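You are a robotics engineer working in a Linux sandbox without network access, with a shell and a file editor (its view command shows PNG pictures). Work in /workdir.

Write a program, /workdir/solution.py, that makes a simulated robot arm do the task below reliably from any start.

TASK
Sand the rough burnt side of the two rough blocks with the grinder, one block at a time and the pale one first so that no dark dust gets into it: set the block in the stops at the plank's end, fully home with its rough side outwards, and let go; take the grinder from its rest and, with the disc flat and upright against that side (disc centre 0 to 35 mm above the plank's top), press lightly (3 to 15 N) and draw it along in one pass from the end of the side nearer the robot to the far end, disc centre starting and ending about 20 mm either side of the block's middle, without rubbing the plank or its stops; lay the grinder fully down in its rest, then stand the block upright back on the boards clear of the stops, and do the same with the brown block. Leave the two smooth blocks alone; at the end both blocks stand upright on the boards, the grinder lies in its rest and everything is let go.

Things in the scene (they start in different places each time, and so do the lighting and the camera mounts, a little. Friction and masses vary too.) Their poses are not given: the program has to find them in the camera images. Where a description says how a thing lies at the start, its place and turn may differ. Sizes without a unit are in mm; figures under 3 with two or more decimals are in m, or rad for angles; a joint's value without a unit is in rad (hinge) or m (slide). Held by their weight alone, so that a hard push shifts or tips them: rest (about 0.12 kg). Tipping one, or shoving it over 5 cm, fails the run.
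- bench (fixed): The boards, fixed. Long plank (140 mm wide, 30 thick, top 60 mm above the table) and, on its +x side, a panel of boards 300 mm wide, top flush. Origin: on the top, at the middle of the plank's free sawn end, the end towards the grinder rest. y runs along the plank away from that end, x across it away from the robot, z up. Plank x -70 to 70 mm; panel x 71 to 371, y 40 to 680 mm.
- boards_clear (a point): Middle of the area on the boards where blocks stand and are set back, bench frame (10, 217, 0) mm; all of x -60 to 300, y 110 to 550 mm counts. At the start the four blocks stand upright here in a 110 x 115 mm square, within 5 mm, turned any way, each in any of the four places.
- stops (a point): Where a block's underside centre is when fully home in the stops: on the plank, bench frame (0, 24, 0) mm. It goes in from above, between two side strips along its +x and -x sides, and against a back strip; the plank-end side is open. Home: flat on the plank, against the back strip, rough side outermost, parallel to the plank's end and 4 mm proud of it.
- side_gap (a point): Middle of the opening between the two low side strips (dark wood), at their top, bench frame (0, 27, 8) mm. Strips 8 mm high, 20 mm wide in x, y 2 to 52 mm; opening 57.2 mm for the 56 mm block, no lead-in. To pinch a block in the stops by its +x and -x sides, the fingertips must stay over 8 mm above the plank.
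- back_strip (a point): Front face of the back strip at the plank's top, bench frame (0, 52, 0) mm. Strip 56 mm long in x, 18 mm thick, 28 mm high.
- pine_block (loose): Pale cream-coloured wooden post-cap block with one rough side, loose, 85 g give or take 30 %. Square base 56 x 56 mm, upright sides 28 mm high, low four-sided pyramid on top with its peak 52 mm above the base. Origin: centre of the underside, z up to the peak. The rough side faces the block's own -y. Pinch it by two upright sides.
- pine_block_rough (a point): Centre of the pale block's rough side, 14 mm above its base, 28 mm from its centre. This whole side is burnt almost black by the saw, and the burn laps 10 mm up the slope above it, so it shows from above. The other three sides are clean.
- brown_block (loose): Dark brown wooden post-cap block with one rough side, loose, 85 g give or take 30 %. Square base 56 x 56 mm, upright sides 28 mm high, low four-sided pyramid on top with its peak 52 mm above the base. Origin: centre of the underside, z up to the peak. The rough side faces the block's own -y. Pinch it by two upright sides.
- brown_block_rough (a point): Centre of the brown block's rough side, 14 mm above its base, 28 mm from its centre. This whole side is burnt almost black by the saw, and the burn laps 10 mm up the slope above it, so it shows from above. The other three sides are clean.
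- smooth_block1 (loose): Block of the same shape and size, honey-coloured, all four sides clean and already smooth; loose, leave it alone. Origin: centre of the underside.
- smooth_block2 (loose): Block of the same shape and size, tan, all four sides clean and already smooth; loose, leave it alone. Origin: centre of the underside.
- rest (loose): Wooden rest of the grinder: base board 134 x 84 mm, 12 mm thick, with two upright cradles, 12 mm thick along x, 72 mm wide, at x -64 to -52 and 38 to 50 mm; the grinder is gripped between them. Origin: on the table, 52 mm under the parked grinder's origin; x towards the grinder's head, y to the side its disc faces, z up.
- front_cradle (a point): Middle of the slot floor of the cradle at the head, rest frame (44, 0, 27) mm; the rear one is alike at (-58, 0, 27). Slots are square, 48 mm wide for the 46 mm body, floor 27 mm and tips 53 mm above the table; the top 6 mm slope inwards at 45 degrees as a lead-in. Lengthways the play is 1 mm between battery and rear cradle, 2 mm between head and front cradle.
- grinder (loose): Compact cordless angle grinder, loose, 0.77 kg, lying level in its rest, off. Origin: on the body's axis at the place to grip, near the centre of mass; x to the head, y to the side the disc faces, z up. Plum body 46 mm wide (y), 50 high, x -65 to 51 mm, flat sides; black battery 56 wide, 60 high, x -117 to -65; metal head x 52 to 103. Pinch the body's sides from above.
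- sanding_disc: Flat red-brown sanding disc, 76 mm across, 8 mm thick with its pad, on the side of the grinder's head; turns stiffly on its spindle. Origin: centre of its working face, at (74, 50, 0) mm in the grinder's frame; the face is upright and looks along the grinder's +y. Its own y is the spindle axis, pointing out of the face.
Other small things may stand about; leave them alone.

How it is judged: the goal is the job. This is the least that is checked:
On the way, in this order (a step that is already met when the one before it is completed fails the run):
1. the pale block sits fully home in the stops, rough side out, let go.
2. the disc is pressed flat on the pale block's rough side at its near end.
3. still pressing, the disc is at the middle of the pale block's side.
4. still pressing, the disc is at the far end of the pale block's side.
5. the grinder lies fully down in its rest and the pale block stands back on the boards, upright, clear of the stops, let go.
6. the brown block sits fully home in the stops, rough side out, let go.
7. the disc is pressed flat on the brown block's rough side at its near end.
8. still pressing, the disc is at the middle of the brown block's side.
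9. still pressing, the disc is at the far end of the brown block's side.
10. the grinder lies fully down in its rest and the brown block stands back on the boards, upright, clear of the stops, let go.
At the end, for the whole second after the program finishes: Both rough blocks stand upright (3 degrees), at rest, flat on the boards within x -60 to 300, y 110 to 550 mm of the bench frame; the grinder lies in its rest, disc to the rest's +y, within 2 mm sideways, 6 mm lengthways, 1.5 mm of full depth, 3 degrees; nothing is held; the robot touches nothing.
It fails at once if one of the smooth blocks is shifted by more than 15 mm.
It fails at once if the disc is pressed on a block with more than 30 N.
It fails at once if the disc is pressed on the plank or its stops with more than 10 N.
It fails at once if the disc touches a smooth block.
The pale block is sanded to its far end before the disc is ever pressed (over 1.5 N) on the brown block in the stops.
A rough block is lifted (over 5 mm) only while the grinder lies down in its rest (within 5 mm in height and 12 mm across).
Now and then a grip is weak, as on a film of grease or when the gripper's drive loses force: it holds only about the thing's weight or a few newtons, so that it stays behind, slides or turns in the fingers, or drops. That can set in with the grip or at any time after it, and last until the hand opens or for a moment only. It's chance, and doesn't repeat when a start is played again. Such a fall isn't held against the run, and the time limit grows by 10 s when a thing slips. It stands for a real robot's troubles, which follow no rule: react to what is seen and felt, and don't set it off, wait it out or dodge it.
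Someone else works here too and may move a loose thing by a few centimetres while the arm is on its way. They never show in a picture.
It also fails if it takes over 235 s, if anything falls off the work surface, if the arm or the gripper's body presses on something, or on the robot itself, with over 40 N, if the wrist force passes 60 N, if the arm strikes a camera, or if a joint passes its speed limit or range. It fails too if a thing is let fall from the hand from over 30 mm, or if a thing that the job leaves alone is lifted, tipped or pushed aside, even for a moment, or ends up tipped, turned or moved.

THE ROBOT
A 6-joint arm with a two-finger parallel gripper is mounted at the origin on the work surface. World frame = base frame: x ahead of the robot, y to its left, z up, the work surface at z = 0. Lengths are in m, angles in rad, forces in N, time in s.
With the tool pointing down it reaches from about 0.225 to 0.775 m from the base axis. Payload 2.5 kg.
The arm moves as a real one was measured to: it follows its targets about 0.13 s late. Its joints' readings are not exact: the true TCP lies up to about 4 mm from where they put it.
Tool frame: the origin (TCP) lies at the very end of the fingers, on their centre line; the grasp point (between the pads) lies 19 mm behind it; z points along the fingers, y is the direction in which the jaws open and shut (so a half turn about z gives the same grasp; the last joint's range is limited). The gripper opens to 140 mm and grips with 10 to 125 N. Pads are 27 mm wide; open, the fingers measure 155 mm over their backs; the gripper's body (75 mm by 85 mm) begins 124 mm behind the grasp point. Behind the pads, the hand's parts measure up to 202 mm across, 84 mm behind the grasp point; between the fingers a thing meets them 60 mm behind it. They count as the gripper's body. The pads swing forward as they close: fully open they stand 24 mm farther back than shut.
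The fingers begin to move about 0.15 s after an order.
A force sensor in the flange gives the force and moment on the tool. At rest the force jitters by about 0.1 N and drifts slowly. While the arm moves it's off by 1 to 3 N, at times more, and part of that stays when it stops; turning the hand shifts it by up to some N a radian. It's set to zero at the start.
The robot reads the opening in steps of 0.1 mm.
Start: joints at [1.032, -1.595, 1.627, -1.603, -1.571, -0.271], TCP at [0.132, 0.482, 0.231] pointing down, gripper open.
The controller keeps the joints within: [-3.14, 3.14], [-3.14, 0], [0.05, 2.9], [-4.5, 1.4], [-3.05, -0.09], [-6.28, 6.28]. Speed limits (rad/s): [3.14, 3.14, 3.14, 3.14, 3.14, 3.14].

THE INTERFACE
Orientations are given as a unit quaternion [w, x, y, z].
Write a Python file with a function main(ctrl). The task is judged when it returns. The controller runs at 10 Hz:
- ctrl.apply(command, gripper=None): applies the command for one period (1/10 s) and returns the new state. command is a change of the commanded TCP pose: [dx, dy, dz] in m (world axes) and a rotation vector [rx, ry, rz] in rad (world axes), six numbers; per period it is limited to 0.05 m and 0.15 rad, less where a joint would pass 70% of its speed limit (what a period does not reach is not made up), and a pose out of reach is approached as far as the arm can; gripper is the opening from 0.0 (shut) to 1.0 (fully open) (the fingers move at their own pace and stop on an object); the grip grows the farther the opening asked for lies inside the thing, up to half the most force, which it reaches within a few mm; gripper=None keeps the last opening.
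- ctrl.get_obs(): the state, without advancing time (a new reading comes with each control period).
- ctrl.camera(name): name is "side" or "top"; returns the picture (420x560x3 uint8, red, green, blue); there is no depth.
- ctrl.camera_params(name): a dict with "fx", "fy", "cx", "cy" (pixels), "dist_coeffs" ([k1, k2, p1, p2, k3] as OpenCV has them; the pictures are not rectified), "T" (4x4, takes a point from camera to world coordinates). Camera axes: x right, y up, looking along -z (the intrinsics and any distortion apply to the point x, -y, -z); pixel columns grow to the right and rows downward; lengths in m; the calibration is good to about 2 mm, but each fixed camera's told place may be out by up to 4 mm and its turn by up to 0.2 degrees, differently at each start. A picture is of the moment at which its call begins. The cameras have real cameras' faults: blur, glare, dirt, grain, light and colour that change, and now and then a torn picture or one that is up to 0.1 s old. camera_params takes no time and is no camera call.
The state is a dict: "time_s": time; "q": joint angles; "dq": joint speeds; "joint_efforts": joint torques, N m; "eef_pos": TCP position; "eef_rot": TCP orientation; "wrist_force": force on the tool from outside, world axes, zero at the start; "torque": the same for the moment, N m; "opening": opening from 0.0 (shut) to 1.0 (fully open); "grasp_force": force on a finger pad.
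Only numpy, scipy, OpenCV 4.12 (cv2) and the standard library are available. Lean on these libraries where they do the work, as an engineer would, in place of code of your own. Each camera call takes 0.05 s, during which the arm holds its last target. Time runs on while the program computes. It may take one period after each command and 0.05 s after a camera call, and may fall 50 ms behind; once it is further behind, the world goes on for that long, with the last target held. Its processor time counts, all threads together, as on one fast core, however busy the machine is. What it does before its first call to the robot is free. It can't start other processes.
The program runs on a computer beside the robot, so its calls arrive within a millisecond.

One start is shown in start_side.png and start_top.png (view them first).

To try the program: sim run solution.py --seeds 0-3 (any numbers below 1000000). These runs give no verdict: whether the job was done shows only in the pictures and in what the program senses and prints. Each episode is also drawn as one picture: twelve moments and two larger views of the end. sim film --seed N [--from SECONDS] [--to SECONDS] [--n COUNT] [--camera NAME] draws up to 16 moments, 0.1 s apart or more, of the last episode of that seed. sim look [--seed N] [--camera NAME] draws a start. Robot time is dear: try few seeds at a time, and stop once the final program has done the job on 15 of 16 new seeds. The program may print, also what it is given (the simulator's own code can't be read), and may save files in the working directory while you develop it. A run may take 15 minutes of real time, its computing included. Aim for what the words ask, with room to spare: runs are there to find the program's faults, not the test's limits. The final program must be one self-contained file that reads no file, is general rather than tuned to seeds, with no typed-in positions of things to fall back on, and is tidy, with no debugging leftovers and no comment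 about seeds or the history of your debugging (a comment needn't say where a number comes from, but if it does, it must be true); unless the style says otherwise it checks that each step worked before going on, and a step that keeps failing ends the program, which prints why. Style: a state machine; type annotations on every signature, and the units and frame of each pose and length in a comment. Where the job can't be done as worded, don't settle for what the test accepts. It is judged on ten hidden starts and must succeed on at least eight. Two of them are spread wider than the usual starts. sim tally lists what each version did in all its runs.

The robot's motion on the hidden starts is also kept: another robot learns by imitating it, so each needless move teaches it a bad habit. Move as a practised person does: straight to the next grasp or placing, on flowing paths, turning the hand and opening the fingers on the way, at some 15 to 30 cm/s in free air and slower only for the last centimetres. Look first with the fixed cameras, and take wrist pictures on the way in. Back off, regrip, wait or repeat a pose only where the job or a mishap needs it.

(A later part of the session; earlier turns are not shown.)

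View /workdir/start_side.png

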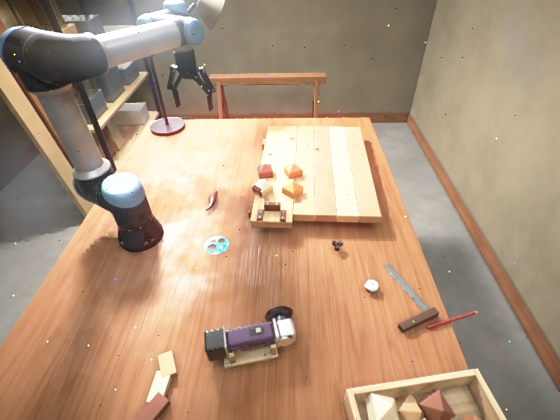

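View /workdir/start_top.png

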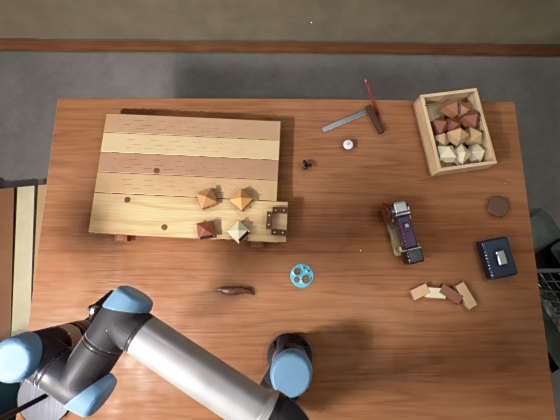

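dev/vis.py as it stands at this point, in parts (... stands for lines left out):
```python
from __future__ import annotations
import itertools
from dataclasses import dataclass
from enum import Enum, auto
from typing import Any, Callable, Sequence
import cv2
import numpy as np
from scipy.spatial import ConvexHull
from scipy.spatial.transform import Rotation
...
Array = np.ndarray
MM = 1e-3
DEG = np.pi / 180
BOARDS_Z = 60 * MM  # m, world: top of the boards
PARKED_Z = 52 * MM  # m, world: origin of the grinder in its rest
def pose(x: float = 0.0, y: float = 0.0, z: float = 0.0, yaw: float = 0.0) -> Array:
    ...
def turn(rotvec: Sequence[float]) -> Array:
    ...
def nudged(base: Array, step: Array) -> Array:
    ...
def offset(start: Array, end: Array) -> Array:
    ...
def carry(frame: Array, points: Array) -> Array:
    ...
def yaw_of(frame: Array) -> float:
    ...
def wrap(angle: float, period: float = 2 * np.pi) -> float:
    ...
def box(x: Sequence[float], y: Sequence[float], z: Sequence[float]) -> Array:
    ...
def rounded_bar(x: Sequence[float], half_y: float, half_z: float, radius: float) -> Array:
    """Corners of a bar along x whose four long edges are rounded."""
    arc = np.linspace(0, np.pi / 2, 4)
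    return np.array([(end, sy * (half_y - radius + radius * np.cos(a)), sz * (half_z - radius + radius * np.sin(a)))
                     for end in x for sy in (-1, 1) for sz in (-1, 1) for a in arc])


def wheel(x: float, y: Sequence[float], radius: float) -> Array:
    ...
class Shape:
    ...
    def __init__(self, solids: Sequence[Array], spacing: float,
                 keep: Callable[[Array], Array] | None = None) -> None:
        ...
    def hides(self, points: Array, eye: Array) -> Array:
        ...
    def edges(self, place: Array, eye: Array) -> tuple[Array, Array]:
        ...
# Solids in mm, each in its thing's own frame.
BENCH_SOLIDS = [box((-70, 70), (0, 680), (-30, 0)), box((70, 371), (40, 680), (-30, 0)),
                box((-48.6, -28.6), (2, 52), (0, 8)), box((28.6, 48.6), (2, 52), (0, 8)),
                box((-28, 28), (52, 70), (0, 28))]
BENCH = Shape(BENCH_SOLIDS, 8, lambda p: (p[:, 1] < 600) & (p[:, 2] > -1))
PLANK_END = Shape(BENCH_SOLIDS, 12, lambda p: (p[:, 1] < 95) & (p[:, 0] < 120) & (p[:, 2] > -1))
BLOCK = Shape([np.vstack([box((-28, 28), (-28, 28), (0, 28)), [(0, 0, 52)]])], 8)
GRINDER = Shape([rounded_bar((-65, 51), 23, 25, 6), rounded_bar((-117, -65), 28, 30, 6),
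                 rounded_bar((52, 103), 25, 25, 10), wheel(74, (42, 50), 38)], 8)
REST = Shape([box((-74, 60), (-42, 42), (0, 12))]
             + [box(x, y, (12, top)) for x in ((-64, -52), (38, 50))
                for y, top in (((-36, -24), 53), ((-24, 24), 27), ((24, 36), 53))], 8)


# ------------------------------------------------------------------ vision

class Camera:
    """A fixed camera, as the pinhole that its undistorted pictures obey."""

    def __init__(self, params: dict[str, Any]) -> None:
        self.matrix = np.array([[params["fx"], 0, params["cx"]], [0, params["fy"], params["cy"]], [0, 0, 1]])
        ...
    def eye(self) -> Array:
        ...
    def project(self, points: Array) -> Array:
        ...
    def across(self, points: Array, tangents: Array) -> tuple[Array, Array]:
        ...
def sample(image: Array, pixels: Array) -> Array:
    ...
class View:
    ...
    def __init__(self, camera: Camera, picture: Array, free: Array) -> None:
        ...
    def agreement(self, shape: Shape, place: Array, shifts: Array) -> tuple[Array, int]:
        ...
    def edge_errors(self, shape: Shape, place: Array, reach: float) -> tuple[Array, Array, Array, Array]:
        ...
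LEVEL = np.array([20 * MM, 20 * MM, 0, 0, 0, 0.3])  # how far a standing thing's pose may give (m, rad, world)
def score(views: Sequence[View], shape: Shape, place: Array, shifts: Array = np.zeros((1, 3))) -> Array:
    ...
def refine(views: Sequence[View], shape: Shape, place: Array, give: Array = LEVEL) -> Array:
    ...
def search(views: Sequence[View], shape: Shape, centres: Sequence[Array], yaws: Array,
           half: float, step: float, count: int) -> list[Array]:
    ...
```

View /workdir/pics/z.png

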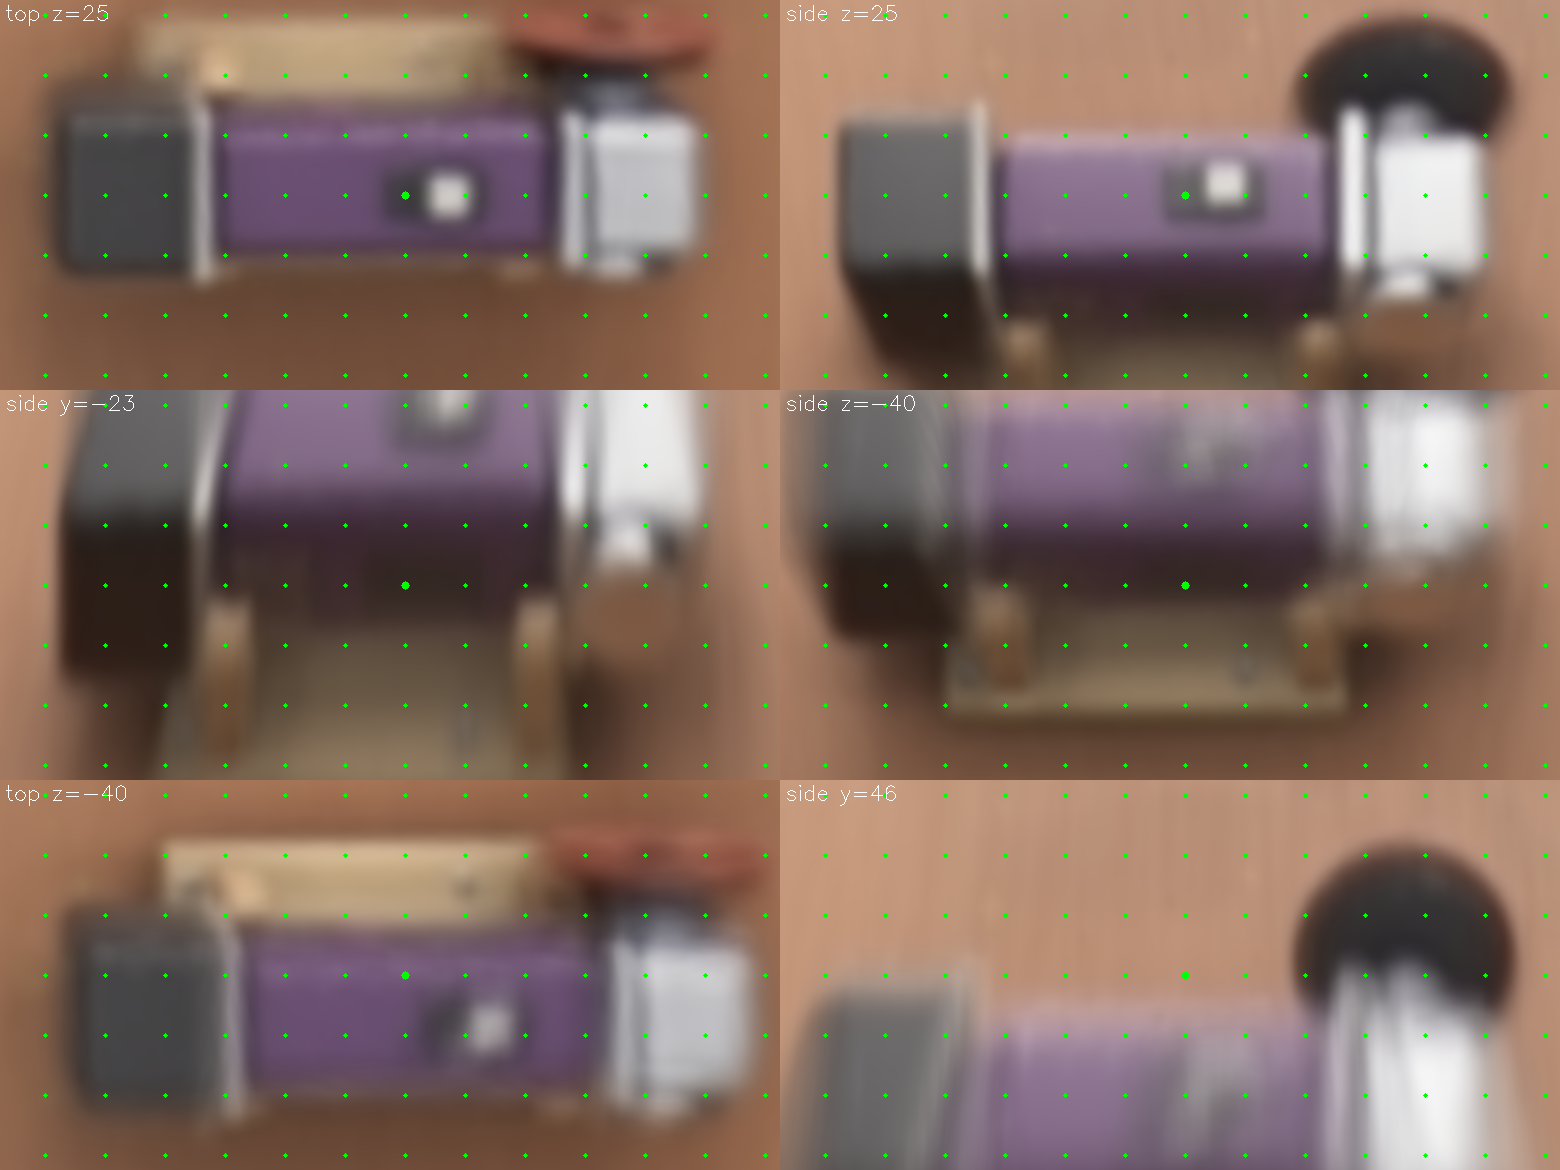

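```bash
cd /workdir; python3 - <<'E'
s=open('dev/vis.py').read()
a=s.index('GRINDER = Shape'); b=s.index('# ------------------------------------------------------------------ vision')
s=s[:a]+'''GRINDER_SOLIDS = [rounded_bar((-65, 52), 23, 25, 4), rounded_bar((-117, -71), 28, 30, 4),
                  box((-71, -65), (-28, 28), (-30, 30)), box((52, 60), (-25, 25), (-27, 27)),
                  rounded_bar((64, 99), 23, 25, 4), box((8, 22), (-6, 6), (25, 30)), wheel(74, (42, 50), 38)]
REST_SOLIDS = [box((-79, 55), (-42, 42), (-52, -40))] + [
    box(x, y, (-40, top)) for x in ((-64, -52), (38, 50))
    for y, top in (((-36, -24), -1), ((-24, 24), -25), ((24, 36), -1))]
GRINDER = Shape(GRINDER_SOLIDS, 9)
REST = Shape(REST_SOLIDS, 8)
PARKED = Shape(GRINDER_SOLIDS + REST_SOLIDS, 9)


'''+s[b:]
s=s.replace('''whose four long edges are rounded."""
    arc = np.linspace(0, np.pi / 2, 4)''','''whose four long edges are rounded."""
    arc = np.array([0, 0.4, np.pi / 2 - 0.4, np.pi / 2])''')
open('dev/vis.py','w').write(s)
E
cat > dev/probe_tail.py <<'E'

import pickle
def main(ctrl):
    cams={c:Camera(ctrl.camera_params(c)) for c in ('top','side')}
    V=[View(cams[c],ctrl.camera(c),np.ones((420,560),np.float32)) for c in cams]
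    cs=[pose(x,y,BOARDS_Z) for x in np.arange(.33,.72,.12) for y in np.arange(-.18,.25,.12)]
    c=search(V,PLANK_END,cs,np.arange(-20,21,8)*DEG,.06,.005,6)
    c=[refine(V,PLANK_END,p) for p in c]; sc=[score(V,PLANK_END,p)[0] for p in c]
    b=refine(V,BENCH,refine(V,BENCH,c[np.argmax(sc)]))
    cs=[b@pose(x,y) for x in np.arange(-.02,.33,.11) for y in np.arange(.14,.55,.11)]
    c=search(V,BLOCK,cs,np.arange(0,90,11.25)*DEG,.056,.004,4)
    B=[refine(V,BLOCK,p) for p in c]
    o=ctrl.get_obs(); print('t',o['time_s'])
    R=Rotation.from_quat(o['eef_rot'],scalar_first=True).as_matrix()
    cmd=np.r_[o['eef_pos'],0,0,np.arctan2(R[1,0],R[0,0])]
    log=[]
    def step(d,g=None,tag=''):
        nonlocal cmd
        cmd=cmd+d; o=ctrl.apply(d,g); log.append((tag,cmd.copy(),o))
        print('%s %.1f cmd %s err %s F %s M %s op %.1f gf %.1f'%(tag,o['time_s'],(cmd[:3]*1e3).round(1),((o['eef_pos']-cmd[:3])*1e3).round(2),o['wrist_force'].round(1),o['torque'].round(2),o['opening']*140,o['grasp_force']),file=f)
        return o
    f=open('/workdir/dev/probe.txt','w')
    def go(p,yaw,n,g=None,tag='go'):
        d=np.r_[p,0,0,yaw]-cmd; s=np.linspace(0,1,n+1); s=s*s*(3-2*s)
        for k in np.diff(s): step(d*k,g,tag)
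    def wait(n,g=None):
        for _ in range(n): o=step(np.zeros(6),g,'wait')
        return o
    def press(d,lim,n):
        f0=wait(4)['wrist_force']
        for _ in range(n):
            o=step(np.r_[d,0,0,0],None,'press')
            if np.linalg.norm(o['wrist_force']-f0)>lim: break
        wait(6)
    p=carry(b,np.array([.2,.4,0]))
    go(p+[0,0,.1],cmd[5],20,0.0); go(p+[0,0,.008],cmd[5],8)
    press(np.array([0,0,-.0004]),6,50)
    go(p+[0,0,.1],cmd[5],8,80/140)
    k=min(B,key=lambda q:np.linalg.norm(q[:3,3]-p)); yaw=cmd[5]+wrap(yaw_of(k)-cmd[5],np.pi/2)
    go(k[:3,3]+[0,0,.1],yaw,12); go(k[:3,3]+[0,0,.012],yaw,8); wait(3); wait(10,46/140)
    go(k[:3,3]+[0,0,.1],yaw,8); yaw=yaw_of(b)+np.pi/2
    p=carry(b,np.array([0.012,.012,0]))
    go(p+[0,0,.1],yaw,15); go(p+[0,0,.026],yaw,8)
    press(np.array([0,0,-.0004]),6,50)
    go(cmd[:3]+[0,0,.003],yaw,3)
    press(b[:3,1]*.0005,6,60)
    go(cmd[:3]-b[:3,1]*.005,yaw,3);wait(3)
    f.close()
E
cat dev/vis.py dev/probe_tail.py > dev/probe.py; sim run dev/probe.py --seeds 2; cat dev/probe.txt
```

```text
seed 2: ran (21.05 s, 0.15 s of it while the program computed)
  peaks (forces smoothed over 0.04 s; joint_speed as a share of its limit): {'wrist_N': 11.41, 'joint_speed': 0.41}
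  printed:
    t 0.25
seed 2 drawn, picture: /workdir/pics/film_25_2.png
1 run
go 0.3 cmd [136.8 481.4 230.7] err [-3.93  0.71  0.44] F [-0.6 -0.5 -0.2] M [0.02 0.07 0.01] op 140.0 gf 0.0
go 0.5 cmd [149.7 479.1 229.2] err [-12.6    2.29   1.48] F [-1.   0.1 -0.6] M [0.02 0.11 0.01] op 130.1 gf 0.0
go 0.6 cmd [169.9 475.5 226.9] err [-21.97   4.03   2.58] F [-1.3  0.7  0.4] M [0.03 0.13 0.  ] op 105.2 gf 0.0
go 0.7 cmd [196.7 470.8 223.8] err [-30.63   5.73   3.53] F [-2.6  1.2  0.1] M [ 0.03  0.12 -0.  ] op 80.1 gf 0.0
go 0.8 cmd [229.  465.1 220.1] err [-38.17   7.29   4.5 ] F [-0.4 -0.7 -0.8] M [ 0.02  0.12 -0.01] op 55.2 gf 0.0
go 0.8 cmd [266.  458.6 215.8] err [-44.61   8.67   5.3 ] F [-1.1  0.3  0.3] M [0.03 0.09 0.  ] op 30.2 gf 0.0
go 0.9 cmd [306.7 451.4 211.2] err [-49.86   9.82   5.97] F [-1.3  0.3  0.9] M [0.01 0.06 0.02] op 5.1 gf 0.0
go 1.1 cmd [350.1 443.7 206.2] err [-53.84  10.71   6.53] F [-0.5 -0.8  0.5] M [0.02 0.05 0.  ] op 0.0 gf 0.0
go 1.1 cmd [395.4 435.6 200.9] err [-56.72  11.38   6.93] F [-1.  -1.2  2. ] M [ 0.02  0.04 -0.02] op 0.0 gf 0.0
go 1.2 cmd [441.7 427.5 195.6] err [-58.39  11.75   7.23] F [-0.6 -1.  -1. ] M [ 0.    0.02 -0.01] op 0.0 gf 0.0
go 1.4 cmd [488.  419.3 190.3] err [-58.85  11.83   7.41] F [-2.3 -0.7 -1.9] M [-0.01 -0.03 -0.02] op 0.0 gf 0.0
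go 1.4 cmd [533.3 411.3 185.1] err [-58.03  11.67   7.45] F [ 0.   0.1 -2.2] M [ 0.02 -0.02 -0.01] op 0.0 gf 0.0
go 1.6 cmd [576.7 403.6 180.1] err [-56.01  11.24   7.32] F [ 0.3  0.4 -1.6] M [ 0.01 -0.03 -0.02] op 0.0 gf 0.0
go 1.6 cmd [617.4 396.4 175.4] err [-52.79  10.56   6.93] F [-0.5  0.1 -0.3] M [-0.01 -0.06 -0.01] op 0.0 gf 0.0
go 1.8 cmd [654.4 389.8 171.1] err [-48.4    9.67   6.41] F [ 0.  -2.3 -1. ] M [-0.   -0.07 -0.02] op 0.0 gf 0.0
go 1.9 cmd [686.7 384.1 167.4] err [-42.8    8.51   5.76] F [ 0.4 -0.1 -1. ] M [ 0.   -0.09 -0.02] op 0.0 gf 0.0
go 1.9 cmd [713.5 379.4 164.3] err [-36.04   7.17   4.95] F [-1.7  0.  -0.7] M [-0.02 -0.1   0.01] op 0.0 gf 0.0
go 2.0 cmd [733.7 375.8 162. ] err [-28.21   5.59   3.8 ] F [ 0.7 -1.8 -0. ] M [-0.03 -0.13 -0.02] op 0.0 gf 0.0
go 2.1 cmd [746.6 373.5 160.5] err [-19.22   3.8    2.6 ] F [ 0.2 -0.8 -0.3] M [-0.05 -0.17 -0.  ] op 0.0 gf 0.0
go 2.2 cmd [751.1 372.7 160. ] err [-9.31  1.71  1.06] F [-0.8 -0.6  0.2] M [-0.05 -0.17 -0.02] op 0.0 gf 0.0
go 2.4 cmd [751.1 372.7 156. ] err [-2.39  0.36  3.52] F [ 0.5 -0.2  0.5] M [-0.02 -0.1  -0.02] op 0.0 gf 0.0
go 2.5 cmd [751.1 372.7 145.6] err [-0.33  0.02 10.18] F [-0.2 -0.2  0.4] M [-0.   -0.03 -0.01] op 0.0 gf 0.0
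go 2.5 cmd [751.1 372.7 130.9] err [ 0.21  0.12 16.45] F [-0.9 -0.4  1.3] M [ 0.01 -0.03  0.  ] op 0.0 gf 0.0
go 2.6 cmd [751.1 372.7 114. ] err [ 0.36  0.1  20.32] F [0.  0.2 0.3] M [ 0.02 -0.02  0.  ] op 0.0 gf 0.0
go 2.8 cmd [751.1 372.7  97.1] err [ 0.31  0.15 21.3 ] F [ 0.2  1.3 -0.5] M [-0.01 -0.02  0.01] op 0.0 gf 0.0
go 2.9 cmd [751.1 372.7  82.4] err [ 0.23  0.04 19.55] F [-1.   0.2 -0.3] M [ 0.   -0.01 -0.01] op 0.0 gf 0.0
go 3.0 cmd [751.1 372.7  72. ] err [ 0.04  0.08 15.08] F [-0.1 -0.7 -0.2] M [ 0.01 -0.   -0.01] op 0.0 gf 0.0
go 3.0 cmd [751.1 372.7  68. ] err [-0.14 -0.03  7.77] F [-0.2 -1.6 -0.2] M [ 0.01 -0.02 -0.02] op 0.0 gf 0.0
wait 3.1 cmd [751.1 372.7  68. ] err [-0.18 -0.06  2.02] F [ 1.1 -0.5  0.2] M [-0.   -0.02 -0.01] op 0.0 gf 0.0
wait 3.2 cmd [751.1 372.7  68. ] err [-0.11 -0.03  0.36] F [ 0.3 -0.8  0.6] M [-0.   -0.02 -0.01] op 0.0 gf 0.0
wait 3.4 cmd [751.1 372.7  68. ] err [-0.09  0.03  0.01] F [ 0.8 -0.9  1. ] M [ 0.01 -0.01 -0.  ] op 0.0 gf 0.0
wait 3.5 cmd [751.1 372.7  68. ] err [-0.04  0.02  0.  ] F [ 0.5 -0.8  0.8] M [-0.   -0.03 -0.01] op 0.0 gf 0.0
press 3.5 cmd [751.1 372.7  67.6] err [-0.04  0.02  0.35] F [ 0.8 -0.8  1. ] M [ 0.01 -0.01 -0.01] op 0.0 gf 0.0
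press 3.6 cmd [751.1 372.7  67.2] err [ 0.   -0.02  0.5 ] F [ 0.7 -0.9  1. ] M [-0.01 -0.03 -0.  ] op 0.0 gf 0.0
press 3.8 cmd [751.1 372.7  66.8] err [-0.02 -0.    0.47] F [ 0.2 -0.6  1.3] M [ 0.   -0.02 -0.02] op 0.0 gf 0.0
press 3.9 cmd [751.1 372.7  66.4] err [-0.03  0.02  0.52] F [ 0.2 -0.3  1.7] M [-0.   -0.04 -0.01] op 0.0 gf 0.0
press 4.0 cmd [751.1 372.7  66. ] err [-0.05 -0.01  0.51] F [ 0.3 -0.3  1.5] M [ 0.   -0.01 -0.01] op 0.0 gf 0.0
press 4.0 cmd [751.1 372.7  65.6] err [-0.01 -0.02  0.5 ] F [ 0.9 -1.   1. ] M [-0.   -0.02 -0.02] op 0.0 gf 0.0
press 4.2 cmd [751.1 372.7  65.2] err [-0.04 -0.01  0.44] F [ 0.3 -0.7  1.2] M [ 0.   -0.02 -0.01] op 0.0 gf 0.0
press 4.2 cmd [751.1 372.7  64.8] err [-0.01 -0.03  0.47] F [ 0.4 -0.5  1.3] M [-0.   -0.02 -0.  ] op 0.0 gf 0.0
press 4.3 cmd [751.1 372.7  64.4] err [ 0.   -0.02  0.51] F [ 0.8 -0.4  1.2] M [ 0. -0. -0.] op 0.0 gf 0.0
press 4.5 cmd [751.1 372.7  64. ] err [-0.02  0.02  0.48] F [1.3 0.2 1.6] M [-0.02 -0.02  0.  ] op 0.0 gf 0.0
press 4.5 cmd [751.1 372.7  63.6] err [-0.03  0.03  0.46] F [1.  0.1 1.7] M [-0.01 -0.03  0.01] op 0.0 gf 0.0
press 4.7 cmd [751.1 372.7  63.2] err [-0.04  0.01  0.5 ] F [ 1.1 -0.3  1.5] M [-0.   -0.04 -0.  ] op 0.0 gf 0.0
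press 4.8 cmd [751.1 372.7  62.8] err [-0.03  0.01  0.5 ] F [ 1.  -0.   1.2] M [-0.01 -0.01  0.  ] op 0.0 gf 0.0
press 4.8 cmd [751.1 372.7  62.4] err [-0.01  0.03  0.65] F [ 0.3 -0.6  3.7] M [-0.16  0.35  0.01] op -0.0 gf 1.5
press 5.0 cmd [751.1 372.7  62. ] err [-0.02 -0.03  0.92] F [-1.2 -1.1  6.3] M [-0.32  0.78  0.01] op -0.0 gf 2.7
press 5.0 cmd [751.1 372.7  61.6] err [ 0.07 -0.03  1.32] F [-2.6 -1.7  9. ] M [-0.51  1.22  0.03] op -0.0 gf 4.0
wait 5.2 cmd [751.1 372.7  61.6] err [ 0.07 -0.    1.22] F [-3.4 -2.3 10.7] M [-0.64  1.56  0.03] op -0.0 gf 4.9
wait 5.2 cmd [751.1 372.7  61.6] err [0.05 0.   1.24] F [-3.6 -2.3 11.1] M [-0.68  1.6   0.02] op -0.0 gf 5.0
wait 5.3 cmd [751.1 372.7  61.6] err [0.09 0.01 1.33] F [-3.7 -2.3 11.2] M [-0.68  1.63  0.02] op -0.0 gf 5.0
wait 5.5 cmd [751.1 372.7  61.6] err [0.05 0.02 1.24] F [-3.4 -2.5 11.1] M [-0.67  1.63  0.03] op -0.0 gf 5.1
wait 5.5 cmd [751.1 372.7  61.6] err [ 0.05 -0.    1.22] F [-3.6 -2.5 11.1] M [-0.68  1.62  0.02] op -0.0 gf 5.1
wait 5.7 cmd [751.1 372.7  61.6] err [ 0.08 -0.    1.24] F [-3.6 -2.2 10.9] M [-0.69  1.62  0.03] op -0.0 gf 5.1
go 5.8 cmd [751.1 372.7  65.8] err [-0.05  0.04 -2.76] F [-0.2 -1.1  2. ] M [-0.17  0.37  0.01] op 0.0 gf 0.6
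go 5.8 cmd [751.1 372.7  77. ] err [ -0.21  -0.11 -11.2 ] F [-0.1 -0.9 -0.9] M [ 0.   -0.01 -0.01] op 9.9 gf 0.0
go 6.0 cmd [751.1 372.7  92.7] err [ -0.14  -0.08 -17.84] F [ 0.  -0.4 -2.2] M [0.01 0.01 0.  ] op 34.9 gf 0.0
go 6.0 cmd [751.1 372.7 110.8] err [-0.000e+00 -1.000e-02 -2.173e+01] F [-1.6  0.1  0.5] M [ 0. -0.  0.] op 59.8 gf 0.0
go 6.2 cmd [751.1 372.7 128.9] err [  0.22   0.04 -22.73] F [ 0.   1.  -0.9] M [ 0.    0.01 -0.  ] op 79.7 gf 0.0
go 6.2 cmd [751.1 372.7 144.6] err [  0.36   0.06 -20.85] F [-0.  -1.6 -0.1] M [0.01 0.02 0.  ] op 80.0 gf 0.0
go 6.3 cmd [751.1 372.7 155.8] err [  0.44   0.13 -15.97] F [-0.4  1.1 -0. ] M [ 0.02  0.   -0.02] op 80.0 gf 0.0
go 6.5 cmd [751.1 372.7 160. ] err [ 0.4   0.13 -8.28] F [-0.1 -0.4  0.9] M [ 0.01 -0.01 -0.01] op 80.0 gf 0.0
go 6.5 cmd [748.3 370.5 160. ] err [ 2.7   2.06 -2.25] F [ 0.9 -0.3  0.1] M [ 0.02 -0.04 -0.01] op 80.0 gf 0.0
go 6.7 cmd [740.7 364.3 160. ] err [ 7.77  6.15 -0.67] F [ 0.7  0.2 -0.9] M [ 0.07 -0.09 -0.01] op 80.0 gf 0.0
go 6.8 cmd [729.1 354.9 160. ] err [13.07 10.37 -0.29] F [ 2.6  1.  -0.1] M [ 0.07 -0.07  0.01] op 80.0 gf 0.0
go 6.8 cmd [714.7 343.2 160. ] err [17.41 13.78 -0.04] F [1.9 0.7 0.5] M [ 0.05 -0.07  0.01] op 80.0 gf 0.0
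go 7.0 cmd [698.2 329.8 160. ] err [20.5  16.17  0.27] F [1.2 0.5 0.7] M [ 0.03 -0.06  0.  ] op 80.0 gf 0.0
go 7.0 cmd [680.8 315.7 160. ] err [22.27 17.5   0.43] F [ 0.7  0.9 -0.2] M [ 0.03 -0.03  0.  ] op 80.0 gf 0.0
go 7.2 cmd [663.4 301.5 160. ] err [22.65 17.89  0.48] F [ 2.4 -0.3  1. ] M [ 0.01 -0.02 -0.  ] op 80.0 gf 0.0
go 7.2 cmd [647.  288.2 160. ] err [21.86 17.22  0.53] F [-0.4 -0.6  1.2] M [-0.01  0.01 -0.  ] op 80.0 gf 0.0
go 7.3 cmd [632.6 276.5 160. ] err [19.72 15.61  0.48] F [-1.1  0.9 -0.3] M [-0.02  0.03  0.02] op 80.0 gf 0.0
go 7.5 cmd [621.  267.1 160. ] err [16.38 12.97  0.42] F [ 0.2 -0.7 -0.5] M [-0.04  0.05  0.01] op 80.0 gf 0.0
go 7.5 cmd [613.4 260.9 160. ] err [11.85  9.35  0.36] F [-0.1 -0.6  0.6] M [-0.05  0.05  0.  ] op 80.0 gf 0.0
go 7.7 cmd [610.6 258.6 160. ] err [6.   4.73 0.23] F [-0.4 -1.  -0.5] M [-0.08  0.09  0.01] op 80.0 gf 0.0
go 7.8 cmd [610.6 258.6 156.2] err [1.79 1.34 3.56] F [ 0.3 -0.2 -0.3] M [-0.06  0.06  0.  ] op 80.0 gf 0.0
go 7.8 cmd [610.6 258.6 146.2] err [ 0.59  0.3  10.15] F [-0.8 -0.7  0.7] M [-0.02 -0.01  0.  ] op 80.0 gf 0.0
go 8.0 cmd [610.6 258.6 132.2] err [ 0.33  0.12 15.86] F [-1.  -0.9  1.2] M [ 0.   -0.02 -0.02] op 80.0 gf 0.0
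go 8.1 cmd [610.6 258.6 116. ] err [ 0.27  0.05 19.36] F [0.3 1.  1.9] M [-0.02 -0.02  0.02] op 80.0 gf 0.0
go 8.2 cmd [610.6 258.6  99.8] err [ 0.18  0.07 20.26] F [ 0.4 -1.6  1. ] M [-0.   -0.03 -0.01] op 80.0 gf 0.0
go 8.2 cmd [610.6 258.6  85.7] err [ 0.13  0.05 18.64] F [0.3 0.6 0.3] M [-0.01 -0.02  0.  ] op 80.0 gf 0.0
go 8.3 cmd [610.6 258.6  75.8] err [-1.000e-02  4.000e-02  1.439e+01] F [-0.1  0.3  0.2] M [ 0.   -0.02 -0.01] op 80.0 gf 0.0
go 8.4 cmd [610.6 258.6  72. ] err [-0.15 -0.04  7.51] F [ 1.6 -1.1 -0.9] M [-0.01  0.    0.  ] op 80.0 gf 0.0
wait 8.6 cmd [610.6 258.6  72. ] err [-0.14 -0.02  2.02] F [ 0.1 -0.3 -0.9] M [-0.   -0.02  0.  ] op 80.0 gf 0.0
wait 8.7 cmd [610.6 258.6  72. ] err [-0.1   0.    0.38] F [ 0.3 -0.9  0.2] M [ 0.01 -0.02 -0.04] op 80.0 gf 0.0
wait 8.8 cmd [610.6 258.6  72. ] err [-0.07 -0.01  0.04] F [ 0.1 -0.7 -0.1] M [-0.   -0.   -0.01] op 80.0 gf 0.0
wait 8.8 cmd [610.6 258.6  72. ] err [-0.05 -0.01 -0.01] F [ 0.2 -0.7  0.1] M [ 0.   -0.01 -0.02] op 80.0 gf 0.0
wait 8.9 cmd [610.6 258.6  72. ] err [-0.01  0.02  0.01] F [ 0.4 -0.7 -0.1] M [ 0.01 -0.04 -0.01] op 70.1 gf 0.0
wait 9.1 cmd [610.6 258.6  72. ] err [0.31 0.08 0.61] F [-0.9 -1.1  2.5] M [-0.04  0.17 -0.01] op 52.9 gf 64.6
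wait 9.2 cmd [610.6 258.6  72. ] err [0.32 0.08 0.58] F [-0.1 -0.5  4.9] M [0.   0.14 0.  ] op 52.9 gf 64.7
wait 9.2 cmd [610.6 258.6  72. ] err [0.32 0.05 0.54] F [-0.1 -0.4  4.9] M [ 0.    0.13 -0.01] op 52.9 gf 64.7
wait 9.3 cmd [610.6 258.6  72. ] err [0.32 0.06 0.53] F [-0.1 -0.3  4.8] M [-0.    0.12 -0.  ] op 52.9 gf 64.7
wait 9.4 cmd [610.6 258.6  72. ] err [0.28 0.09 0.52] F [-0.3 -0.3  4.7] M [ 0.01  0.12 -0.  ] op 52.9 gf 64.7
wait 9.6 cmd [610.6 258.6  72. ] err [0.29 0.11 0.55] F [-0.3 -0.2  5. ] M [ 0.    0.13 -0.  ] op 52.9 gf 64.7
wait 9.7 cmd [610.6 258.6  72. ] err [0.31 0.08 0.54] F [-0.3 -0.4  5. ] M [ 0.01  0.13 -0.01] op 52.9 gf 64.7
wait 9.8 cmd [610.6 258.6  72. ] err [0.31 0.05 0.54] F [-0.2 -0.4  5.2] M [0.01 0.14 0.  ] op 52.9 gf 64.7
go 9.8 cmd [610.6 258.6  75.8] err [ 0.05 -0.   -3.06] F [-0.1 -0.4 -1.8] M [-0.01  0.   -0.  ] op 52.9 gf 64.2
go 9.9 cmd [610.6 258.6  85.7] err [ -0.27  -0.04 -10.13] F [ 0.  -0.4 -2.4] M [ 0. -0.  0.] op 52.9 gf 64.2
go 10.1 cmd [610.6 258.6  99.8] err [ -0.24  -0.05 -16.  ] F [ 0.5  0.  -1.3] M [0.   0.01 0.01] op 52.9 gf 64.2
go 10.2 cmd [610.6 258.6 116. ] err [ -0.14  -0.04 -19.57] F [-0.7 -0.4 -2.4] M [-0.01 -0.01 -0.02] op 52.9 gf 64.2
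go 10.2 cmd [610.6 258.6 132.2] err [ 2.000e-02 -3.000e-02 -2.049e+01] F [-0.1 -1.9 -1.4] M [ 0.01 -0.02 -0.02] op 52.9 gf 64.2
go 10.3 cmd [610.6 258.6 146.3] err [  0.14   0.05 -18.79] F [ 0.  -0.5 -1.7] M [-0.   -0.02  0.  ] op 52.9 gf 64.2
go 10.4 cmd [610.6 258.6 156.2] err [  0.19   0.02 -14.54] F [-0.1  0.1 -1. ] M [ 0.01 -0.01  0.  ] op 52.9 gf 64.2
go 10.6 cmd [610.6 258.6 160. ] err [ 0.2   0.07 -7.67] F [ 0.5 -0.1 -0.8] M [ 0.01 -0.01 -0.02] op 52.9 gf 64.2
go 10.7 cmd [609.6 255.3 160. ] err [ 0.97  2.89 -2.16] F [ 1.3  0.8 -1.1] M [ 0.05 -0.02  0.01] op 52.9 gf 64.2
go 10.8 cmd [606.8 246.1 160. ] err [ 2.7   9.09 -0.63] F [ 1.   0.7 -1.4] M [ 0.11 -0.02 -0.  ] op 52.9 gf 64.2
go 10.8 cmd [602.5 231.9 160. ] err [ 4.65 15.5  -0.3 ] F [-0.1  0.2 -0.7] M [ 0.11 -0.04  0.01] op 52.9 gf 64.2
go 10.9 cmd [596.9 213.5 160. ] err [ 6.41 21.13 -0.2 ] F [ 1.1  0.4 -0.8] M [ 0.1  -0.04  0.01] op 52.9 gf 64.2
go 11.1 cmd [590.3 191.9 160. ] err [ 7.93 25.6  -0.07] F [0.5 2.1 0.7] M [ 0.07 -0.04  0.02] op 52.9 gf 64.2
go 11.2 cmd [583. 168. 160.] err [ 9.050e+00  2.888e+01 -1.000e-02] F [ 0.1  1.8 -1.1] M [ 0.04 -0.03  0.01] op 52.9 gf 64.2
go 11.2 cmd [575.4 142.8 160. ] err [9.790e+00 3.104e+01 3.000e-02] F [-0.9  0.2 -0.9] M [ 0.03 -0.02  0.01] op 52.9 gf 64.2
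go 11.3 cmd [567.5 117.1 160. ] err [ 1.017e+01  3.201e+01 -2.000e-02] F [-1.3  0.3 -2.4] M [ 0.01 -0.01  0.  ] op 52.9 gf 64.2
go 11.4 cmd [559.9  91.8 160. ] err [1.015e+01 3.190e+01 3.000e-02] F [0.6 0.5 0.3] M [-0.01 -0.01  0.01] op 52.9 gf 64.2
go 11.6 cmd [552.6  68.  160. ] err [ 9.79 30.65  0.09] F [ 0.4 -0.  -0.1] M [-0.02  0.    0.01] op 52.9 gf 64.2
go 11.7 cmd [546.   46.4 160. ] err [ 8.99 28.26  0.  ] F [ 0.5 -0.9 -1.6] M [-0.04  0.01  0.  ] op 52.9 gf 64.2
go 11.8 cmd [540.4  28.  160. ] err [7.860e+00 2.465e+01 1.000e-02] F [ 1.3  0.3 -0. ] M [-0.08  0.01 -0.  ] op 52.9 gf 64.2
go 11.8 cmd [536.1  13.7 160. ] err [ 6.3  19.98 -0.06] F [ 1.  -1.6 -0.2] M [-0.08  0.02  0.01] op 52.9 gf 64.2
go 11.9 cmd [533.3   4.5 160. ] err [ 4.44 14.09 -0.03] F [ 0.8 -0.2  0.9] M [-0.11  0.02 -0.01] op 52.9 gf 64.2
go 12.1 cmd [532.3   1.2 160. ] err [ 2.19  7.04 -0.07] F [ 0.4 -0.6 -1.2] M [-0.13  0.04  0.01] op 52.9 gf 64.2
go 12.2 cmd [532.3   1.2 156.8] err [0.64 1.94 2.75] F [ 0.4  0.7 -0.9] M [-0.1   0.02  0.03] op 52.9 gf 64.2
go 12.2 cmd [532.3   1.2 148.4] err [0.21 0.43 8.25] F [ 0.9 -0.2 -0.3] M [-0.03 -0.02 -0.  ] op 52.9 gf 64.2
go 12.3 cmd [532.3   1.2 136.6] err [ 0.14  0.04 13.12] F [0.6 0.  0.6] M [-0.   -0.01 -0.  ] op 52.9 gf 64.2
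go 12.4 cmd [532.3   1.2 123. ] err [ 0.15  0.   16.11] F [0.4 0.1 0.5] M [-0.   -0.02 -0.  ] op 52.9 gf 64.2
go 12.6 cmd [532.3   1.2 109.4] err [ 0.11 -0.05 16.92] F [ 0.5 -1.1 -0.8] M [ 0.   -0.   -0.02] op 52.9 gf 64.2
go 12.7 cmd [532.3   1.2  97.6] err [ 0.03 -0.04 15.59] F [ 0.3 -0.7  0.3] M [-0.01 -0.01 -0.  ] op 52.9 gf 64.2
go 12.8 cmd [532.3   1.2  89.2] err [-0.05  0.03 12.06] F [ 0.9  0.4 -0.6] M [ 0.   -0.02  0.01] op 52.9 gf 64.2
go 12.8 cmd [532.3   1.2  86. ] err [-0.15  0.    6.37] F [-0.   0.7  0.1] M [ 0.01 -0.02 -0.  ] op 52.9 gf 64.2
wait 12.9 cmd [532.3   1.2  86. ] err [-0.18  0.    1.68] F [ 0.9 -0.7 -0.8] M [-0.01 -0.02 -0.01] op 52.9 gf 64.2
wait 13.1 cmd [532.3   1.2  86. ] err [-0.16  0.02  0.26] F [ 0.7  0.3 -1. ] M [-0.   -0.    0.01] op 52.9 gf 64.2
wait 13.2 cmd [532.3   1.2  86. ] err [-0.06 -0.01  0.02] F [ 0.5 -0.2 -0.6] M [-0.    0.   -0.02] op 52.9 gf 64.2
wait 13.2 cmd [532.3   1.2  86. ] err [-0.08 -0.03 -0.07] F [-0.  -0.1 -0.3] M [-0.01 -0.01 -0.  ] op 52.9 gf 64.2
press 13.3 cmd [532.3   1.2  85.6] err [-0.1   0.01  0.22] F [ 0.1 -0.4 -0.8] M [ 0.01 -0.02  0.01] op 52.9 gf 64.2
press 13.4 cmd [532.3   1.2  85.2] err [-0.07  0.01  0.4 ] F [-0.4 -0.6 -0.5] M [-0.01 -0.03  0.  ] op 52.9 gf 64.2
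press 13.6 cmd [532.3   1.2  84.8] err [-0.08  0.01  0.41] F [-0.4 -0.3 -0.6] M [-0.   -0.03 -0.01] op 52.9 gf 64.2
press 13.7 cmd [532.3   1.2  84.4] err [-0.07 -0.01  0.44] F [ 0.5 -0.  -0.5] M [-0.   -0.02  0.01] op 52.9 gf 64.2
press 13.8 cmd [532.3   1.2  84. ] err [-0.06 -0.01  0.45] F [ 0.5 -0.  -0.9] M [-0.01 -0.    0.  ] op 52.9 gf 64.2
press 13.8 cmd [532.3   1.2  83.6] err [-0.07  0.01  0.4 ] F [ 0.8 -0.6 -0.9] M [ 0.   -0.   -0.01] op 52.9 gf 64.2
press 13.9 cmd [532.3   1.2  83.2] err [-0.1   0.    0.42] F [ 0.7 -0.1 -1. ] M [ 0.01 -0.   -0.01] op 52.9 gf 64.2
press 14.1 cmd [532.3   1.2  82.8] err [-0.06 -0.01  0.43] F [ 0.7  0.  -1. ] M [ 0.   -0.01 -0.01] op 52.9 gf 64.2
press 14.2 cmd [532.3   1.2  82.4] err [-0.08  0.04  0.42] F [ 0.9  0.  -0.8] M [-0.01 -0.01  0.01] op 52.9 gf 64.2
press 14.2 cmd [532.3   1.2  82. ] err [-0.08  0.01  0.41] F [ 0.9  0.  -0.9] M [-0.02 -0.    0.  ] op 52.9 gf 64.2
press 14.3 cmd [532.3   1.2  81.6] err [-0.07  0.02  0.44] F [ 0.5  0.1 -0.9] M [-0. -0.  0.] op 52.9 gf 64.2
press 14.4 cmd [532.3   1.2  81.2] err [-0.07  0.01  0.42] F [ 0.6  0.2 -0.7] M [-0.01 -0.01 -0.02] op 52.9 gf 64.2
press 14.6 cmd [532.3   1.2  80.8] err [-0.09  0.    0.41] F [ 0.3  0.2 -0.9] M [-0.01 -0.03 -0.  ] op 52.9 gf 64.2
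press 14.7 cmd [532.3   1.2  80.4] err [-0.07  0.01  0.42] F [ 0.9  0.3 -0.3] M [-0.01 -0.02  0.01] op 52.9 gf 64.2
press 14.8 cmd [532.3   1.2  80. ] err [-0.05  0.01  0.43] F [0.1 0.2 2.2] M [0.04 0.21 0.02] op 52.9 gf 64.4
press 14.8 cmd [532.3   1.2  79.6] err [ 0.15 -0.06  0.77] F [-1.3  0.4  5.8] M [0.08 0.41 0.01] op 52.9 gf 64.7
wait 14.9 cmd [532.3   1.2  79.6] err [ 0.31 -0.09  0.71] F [-1.9  0.6  8.9] M [0.11 0.58 0.02] op 52.9 gf 65.0
wait 15.1 cmd [532.3   1.2  79.6] err [ 0.41 -0.12  0.67] F [-2.   0.8  9.5] M [0.11 0.63 0.01] op 52.9 gf 65.0
wait 15.2 cmd [532.3   1.2  79.6] err [ 0.4  -0.09  0.7 ] F [-2.5  0.9  9.9] M [0.12 0.67 0.02] op 52.9 gf 65.0
wait 15.2 cmd [532.3   1.2  79.6] err [ 0.39 -0.12  0.67] F [-2.3  0.7  9.5] M [0.11 0.68 0.02] op 52.9 gf 65.0
wait 15.3 cmd [532.3   1.2  79.6] err [ 0.37 -0.1   0.69] F [-2.6  0.9  9.4] M [0.1  0.68 0.01] op 52.9 gf 65.0
wait 15.4 cmd [532.3   1.2  79.6] err [ 0.38 -0.12  0.67] F [-2.3  0.7  9.9] M [0.1  0.68 0.02] op 52.9 gf 65.0
go 15.6 cmd [532.3   1.2  80.4] err [ 0.39 -0.16 -0.04] F [-0.7  0.6  6.2] M [0.03 0.15 0.01] op 52.9 gf 64.7
go 15.7 cmd [532.3   1.2  81.8] err [ 0.08 -0.06 -1.33] F [ 0.1  0.5 -1. ] M [0.01 0.01 0.01] op 52.9 gf 64.2
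go 15.8 cmd [532.3   1.2  82.6] err [-0.1   0.03 -1.26] F [-0.4  0.1 -0.9] M [-0.   -0.   -0.01] op 52.9 gf 64.2
wait 15.8 cmd [532.3   1.2  82.6] err [-0.04 -0.02 -0.4 ] F [-0.4  0.7 -0.8] M [-0.01 -0.01  0.01] op 52.9 gf 64.2
wait 15.9 cmd [532.3   1.2  82.6] err [-0.04 -0.   -0.16] F [-0.1  0.6 -0.8] M [-0.   -0.02  0.01] op 52.9 gf 64.2
wait 16.1 cmd [532.3   1.2  82.6] err [-0.08 -0.02 -0.1 ] F [-0.3  0.7 -0.5] M [-0.   -0.03  0.  ] op 52.9 gf 64.2
wait 16.1 cmd [532.3   1.2  82.6] err [-0.08 -0.02 -0.11] F [-0.2  0.7 -0.5] M [-0.   -0.02  0.01] op 52.9 gf 64.2
press 16.2 cmd [532.3   1.7  82.6] err [-0.14 -0.37 -0.1 ] F [-0.2  0.5 -0.6] M [-0.02 -0.02  0.02] op 52.9 gf 64.2
press 16.4 cmd [532.4   2.2  82.6] err [-0.13 -0.57 -0.1 ] F [ 0.3  0.5 -0.5] M [-0.01 -0.01  0.01] op 52.9 gf 64.2
press 16.4 cmd [532.4   2.7  82.6] err [-0.12 -0.6  -0.09] F [ 0.2  0.5 -1.2] M [-0.01  0.01 -0.01] op 52.9 gf 64.2
press 16.6 cmd [532.5   3.2  82.6] err [-0.14 -0.65 -0.12] F [ 0.7 -0.1 -0.8] M [-0.02 -0.01  0.01] op 52.9 gf 64.2
press 16.6 cmd [532.5   3.7  82.6] err [-0.17 -0.6  -0.12] F [ 0.1 -0.  -0.9] M [-0.   -0.01 -0.  ] op 52.9 gf 64.2
press 16.8 cmd [532.5   4.2  82.6] err [-0.11 -0.64 -0.07] F [-0.1 -0.6 -1. ] M [-0.01  0.   -0.02] op 52.9 gf 64.2
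press 16.9 cmd [532.6   4.7  82.6] err [-0.14 -0.61 -0.11] F [ 0.  -0.8 -1.1] M [ 0. -0.  0.] op 52.9 gf 64.2
press 16.9 cmd [532.6   5.2  82.6] err [-0.16 -0.62 -0.1 ] F [ 0.  -1.1 -0.8] M [ 0.   -0.01 -0.02] op 52.9 gf 64.2
press 17.1 cmd [532.7   5.7  82.6] err [-0.16 -0.63 -0.13] F [ 0.  -0.8 -1.4] M [ 0.01 -0.   -0.01] op 52.9 gf 64.2
press 17.1 cmd [532.7   6.2  82.6] err [-0.13 -0.64 -0.12] F [-0.4 -0.4 -1.5] M [-0.   -0.01  0.  ] op 52.9 gf 64.2
press 17.2 cmd [532.7   6.7  82.6] err [-0.17 -0.62 -0.11] F [ 0.1 -0.6 -1.6] M [ 0.   -0.01  0.  ] op 52.9 gf 64.2
press 17.4 cmd [532.8   7.2  82.6] err [-0.16 -0.6  -0.14] F [-0.1 -0.  -1.2] M [ 0.   -0.02 -0.01] op 52.9 gf 64.2
press 17.4 cmd [532.8   7.7  82.6] err [-0.16 -0.62 -0.13] F [ 0.1 -0.4 -1.9] M [ 0.  0. -0.] op 52.9 gf 64.2
press 17.6 cmd [532.9   8.2  82.6] err [-0.15 -0.59 -0.1 ] F [ 0.1 -0.5 -1.6] M [0. 0. 0.] op 52.9 gf 64.2
press 17.6 cmd [532.9   8.7  82.6] err [-0.15 -0.62 -0.09] F [ 0.4 -0.9 -1.3] M [ 0.01 -0.01 -0.01] op 52.9 gf 64.2
press 17.8 cmd [532.9   9.2  82.6] err [-0.14 -0.62 -0.07] F [ 0.1 -0.6 -1.8] M [ 0.01 -0.02  0.  ] op 52.9 gf 64.2
press 17.9 cmd [533.    9.7  82.6] err [-0.17 -0.64 -0.12] F [ 0.  -0.7 -0.9] M [-0.   -0.01 -0.02] op 52.9 gf 64.2
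press 17.9 cmd [533.   10.2  82.6] err [-0.17 -0.62 -0.14] F [-0.3 -0.8 -1.2] M [ 0.   -0.   -0.01] op 52.9 gf 64.2
press 18.1 cmd [533.1  10.7  82.6] err [-0.13 -0.6  -0.09] F [ 0.4 -0.8 -0.7] M [-0.   -0.02 -0.01] op 52.9 gf 64.2
press 18.1 cmd [533.1  11.2  82.6] err [-0.12 -0.64 -0.1 ] F [ 0.3 -0.5 -0.9] M [-0.01 -0.01 -0.01] op 52.9 gf 64.2
press 18.2 cmd [533.1  11.7  82.6] err [-0.12 -0.62 -0.12] F [ 0.5 -0.   0.1] M [-0.01 -0.   -0.  ] op 52.9 gf 64.2
press 18.4 cmd [533.2  12.2  82.6] err [-0.16 -0.83 -0.1 ] F [ 0.1 -2.6  0.1] M [-0.85  0.15  0.08] op 52.9 gf 64.2
press 18.4 cmd [533.2  12.7  82.6] err [-0.21 -1.24 -0.07] F [-0.7 -5.1  0.5] M [-1.76  0.32  0.16] op 52.9 gf 64.2
press 18.6 cmd [533.3  13.2  82.6] err [-0.19 -1.63  0.01] F [-1.5 -7.7  0.2] M [-2.69  0.52  0.23] op 52.9 gf 64.2
wait 18.6 cmd [533.3  13.2  82.6] err [-0.19 -1.55  0.  ] F [-1.8 -9.9  0.6] M [-3.38  0.65  0.29] op 52.9 gf 64.2
wait 18.8 cmd [533.3  13.2  82.6] err [-0.18 -1.53  0.05] F [ -1.9 -10.7   0.5] M [-3.55  0.68  0.29] op 52.9 gf 64.2
wait 18.9 cmd [533.3  13.2  82.6] err [-0.2  -1.51  0.03] F [ -1.9 -10.7   0.6] M [-3.57  0.69  0.3 ] op 52.9 gf 64.2
wait 18.9 cmd [533.3  13.2  82.6] err [-0.19 -1.49  0.  ] F [ -1.9 -10.4   0.6] M [-3.58  0.71  0.3 ] op 52.9 gf 64.2
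wait 19.1 cmd [533.3  13.2  82.6] err [-0.16 -1.55  0.03] F [ -1.9 -10.5   0.6] M [-3.58  0.69  0.28] op 52.9 gf 64.2
wait 19.1 cmd [533.3  13.2  82.6] err [-0.2  -1.56  0.01] F [ -2.  -10.6   0.7] M [-3.58  0.7   0.3 ] op 52.9 gf 64.2
go 19.2 cmd [533.2  11.9  82.6] err [-0.07 -0.37  0.04] F [-1.7 -9.1  0.5] M [-3.1   0.58  0.26] op 52.9 gf 64.3
go 19.4 cmd [533.    9.5  82.6] err [ 0.05  1.74 -0.06] F [-0.2 -2.3 -0.6] M [-0.73  0.15  0.05] op 52.9 gf 64.2
go 19.4 cmd [532.9   8.2  82.6] err [ 0.06  1.88 -0.11] F [ 0.6  0.4 -1.3] M [-0.01  0.01  0.01] op 52.9 gf 64.2
wait 19.6 cmd [532.9   8.2  82.6] err [-0.04  0.58 -0.08] F [-0.2  0.  -1.3] M [-0.03 -0.02  0.  ] op 52.9 gf 64.2
wait 19.6 cmd [532.9   8.2  82.6] err [-0.08  0.13 -0.09] F [-0.4  0.3 -1. ] M [-0.   -0.02  0.  ] op 52.9 gf 64.2
wait 19.8 cmd [532.9   8.2  82.6] err [-0.12  0.01 -0.13] F [-0.5  0.1 -0.9] M [-0.01 -0.01 -0.01] op 52.9 gf 64.2
```

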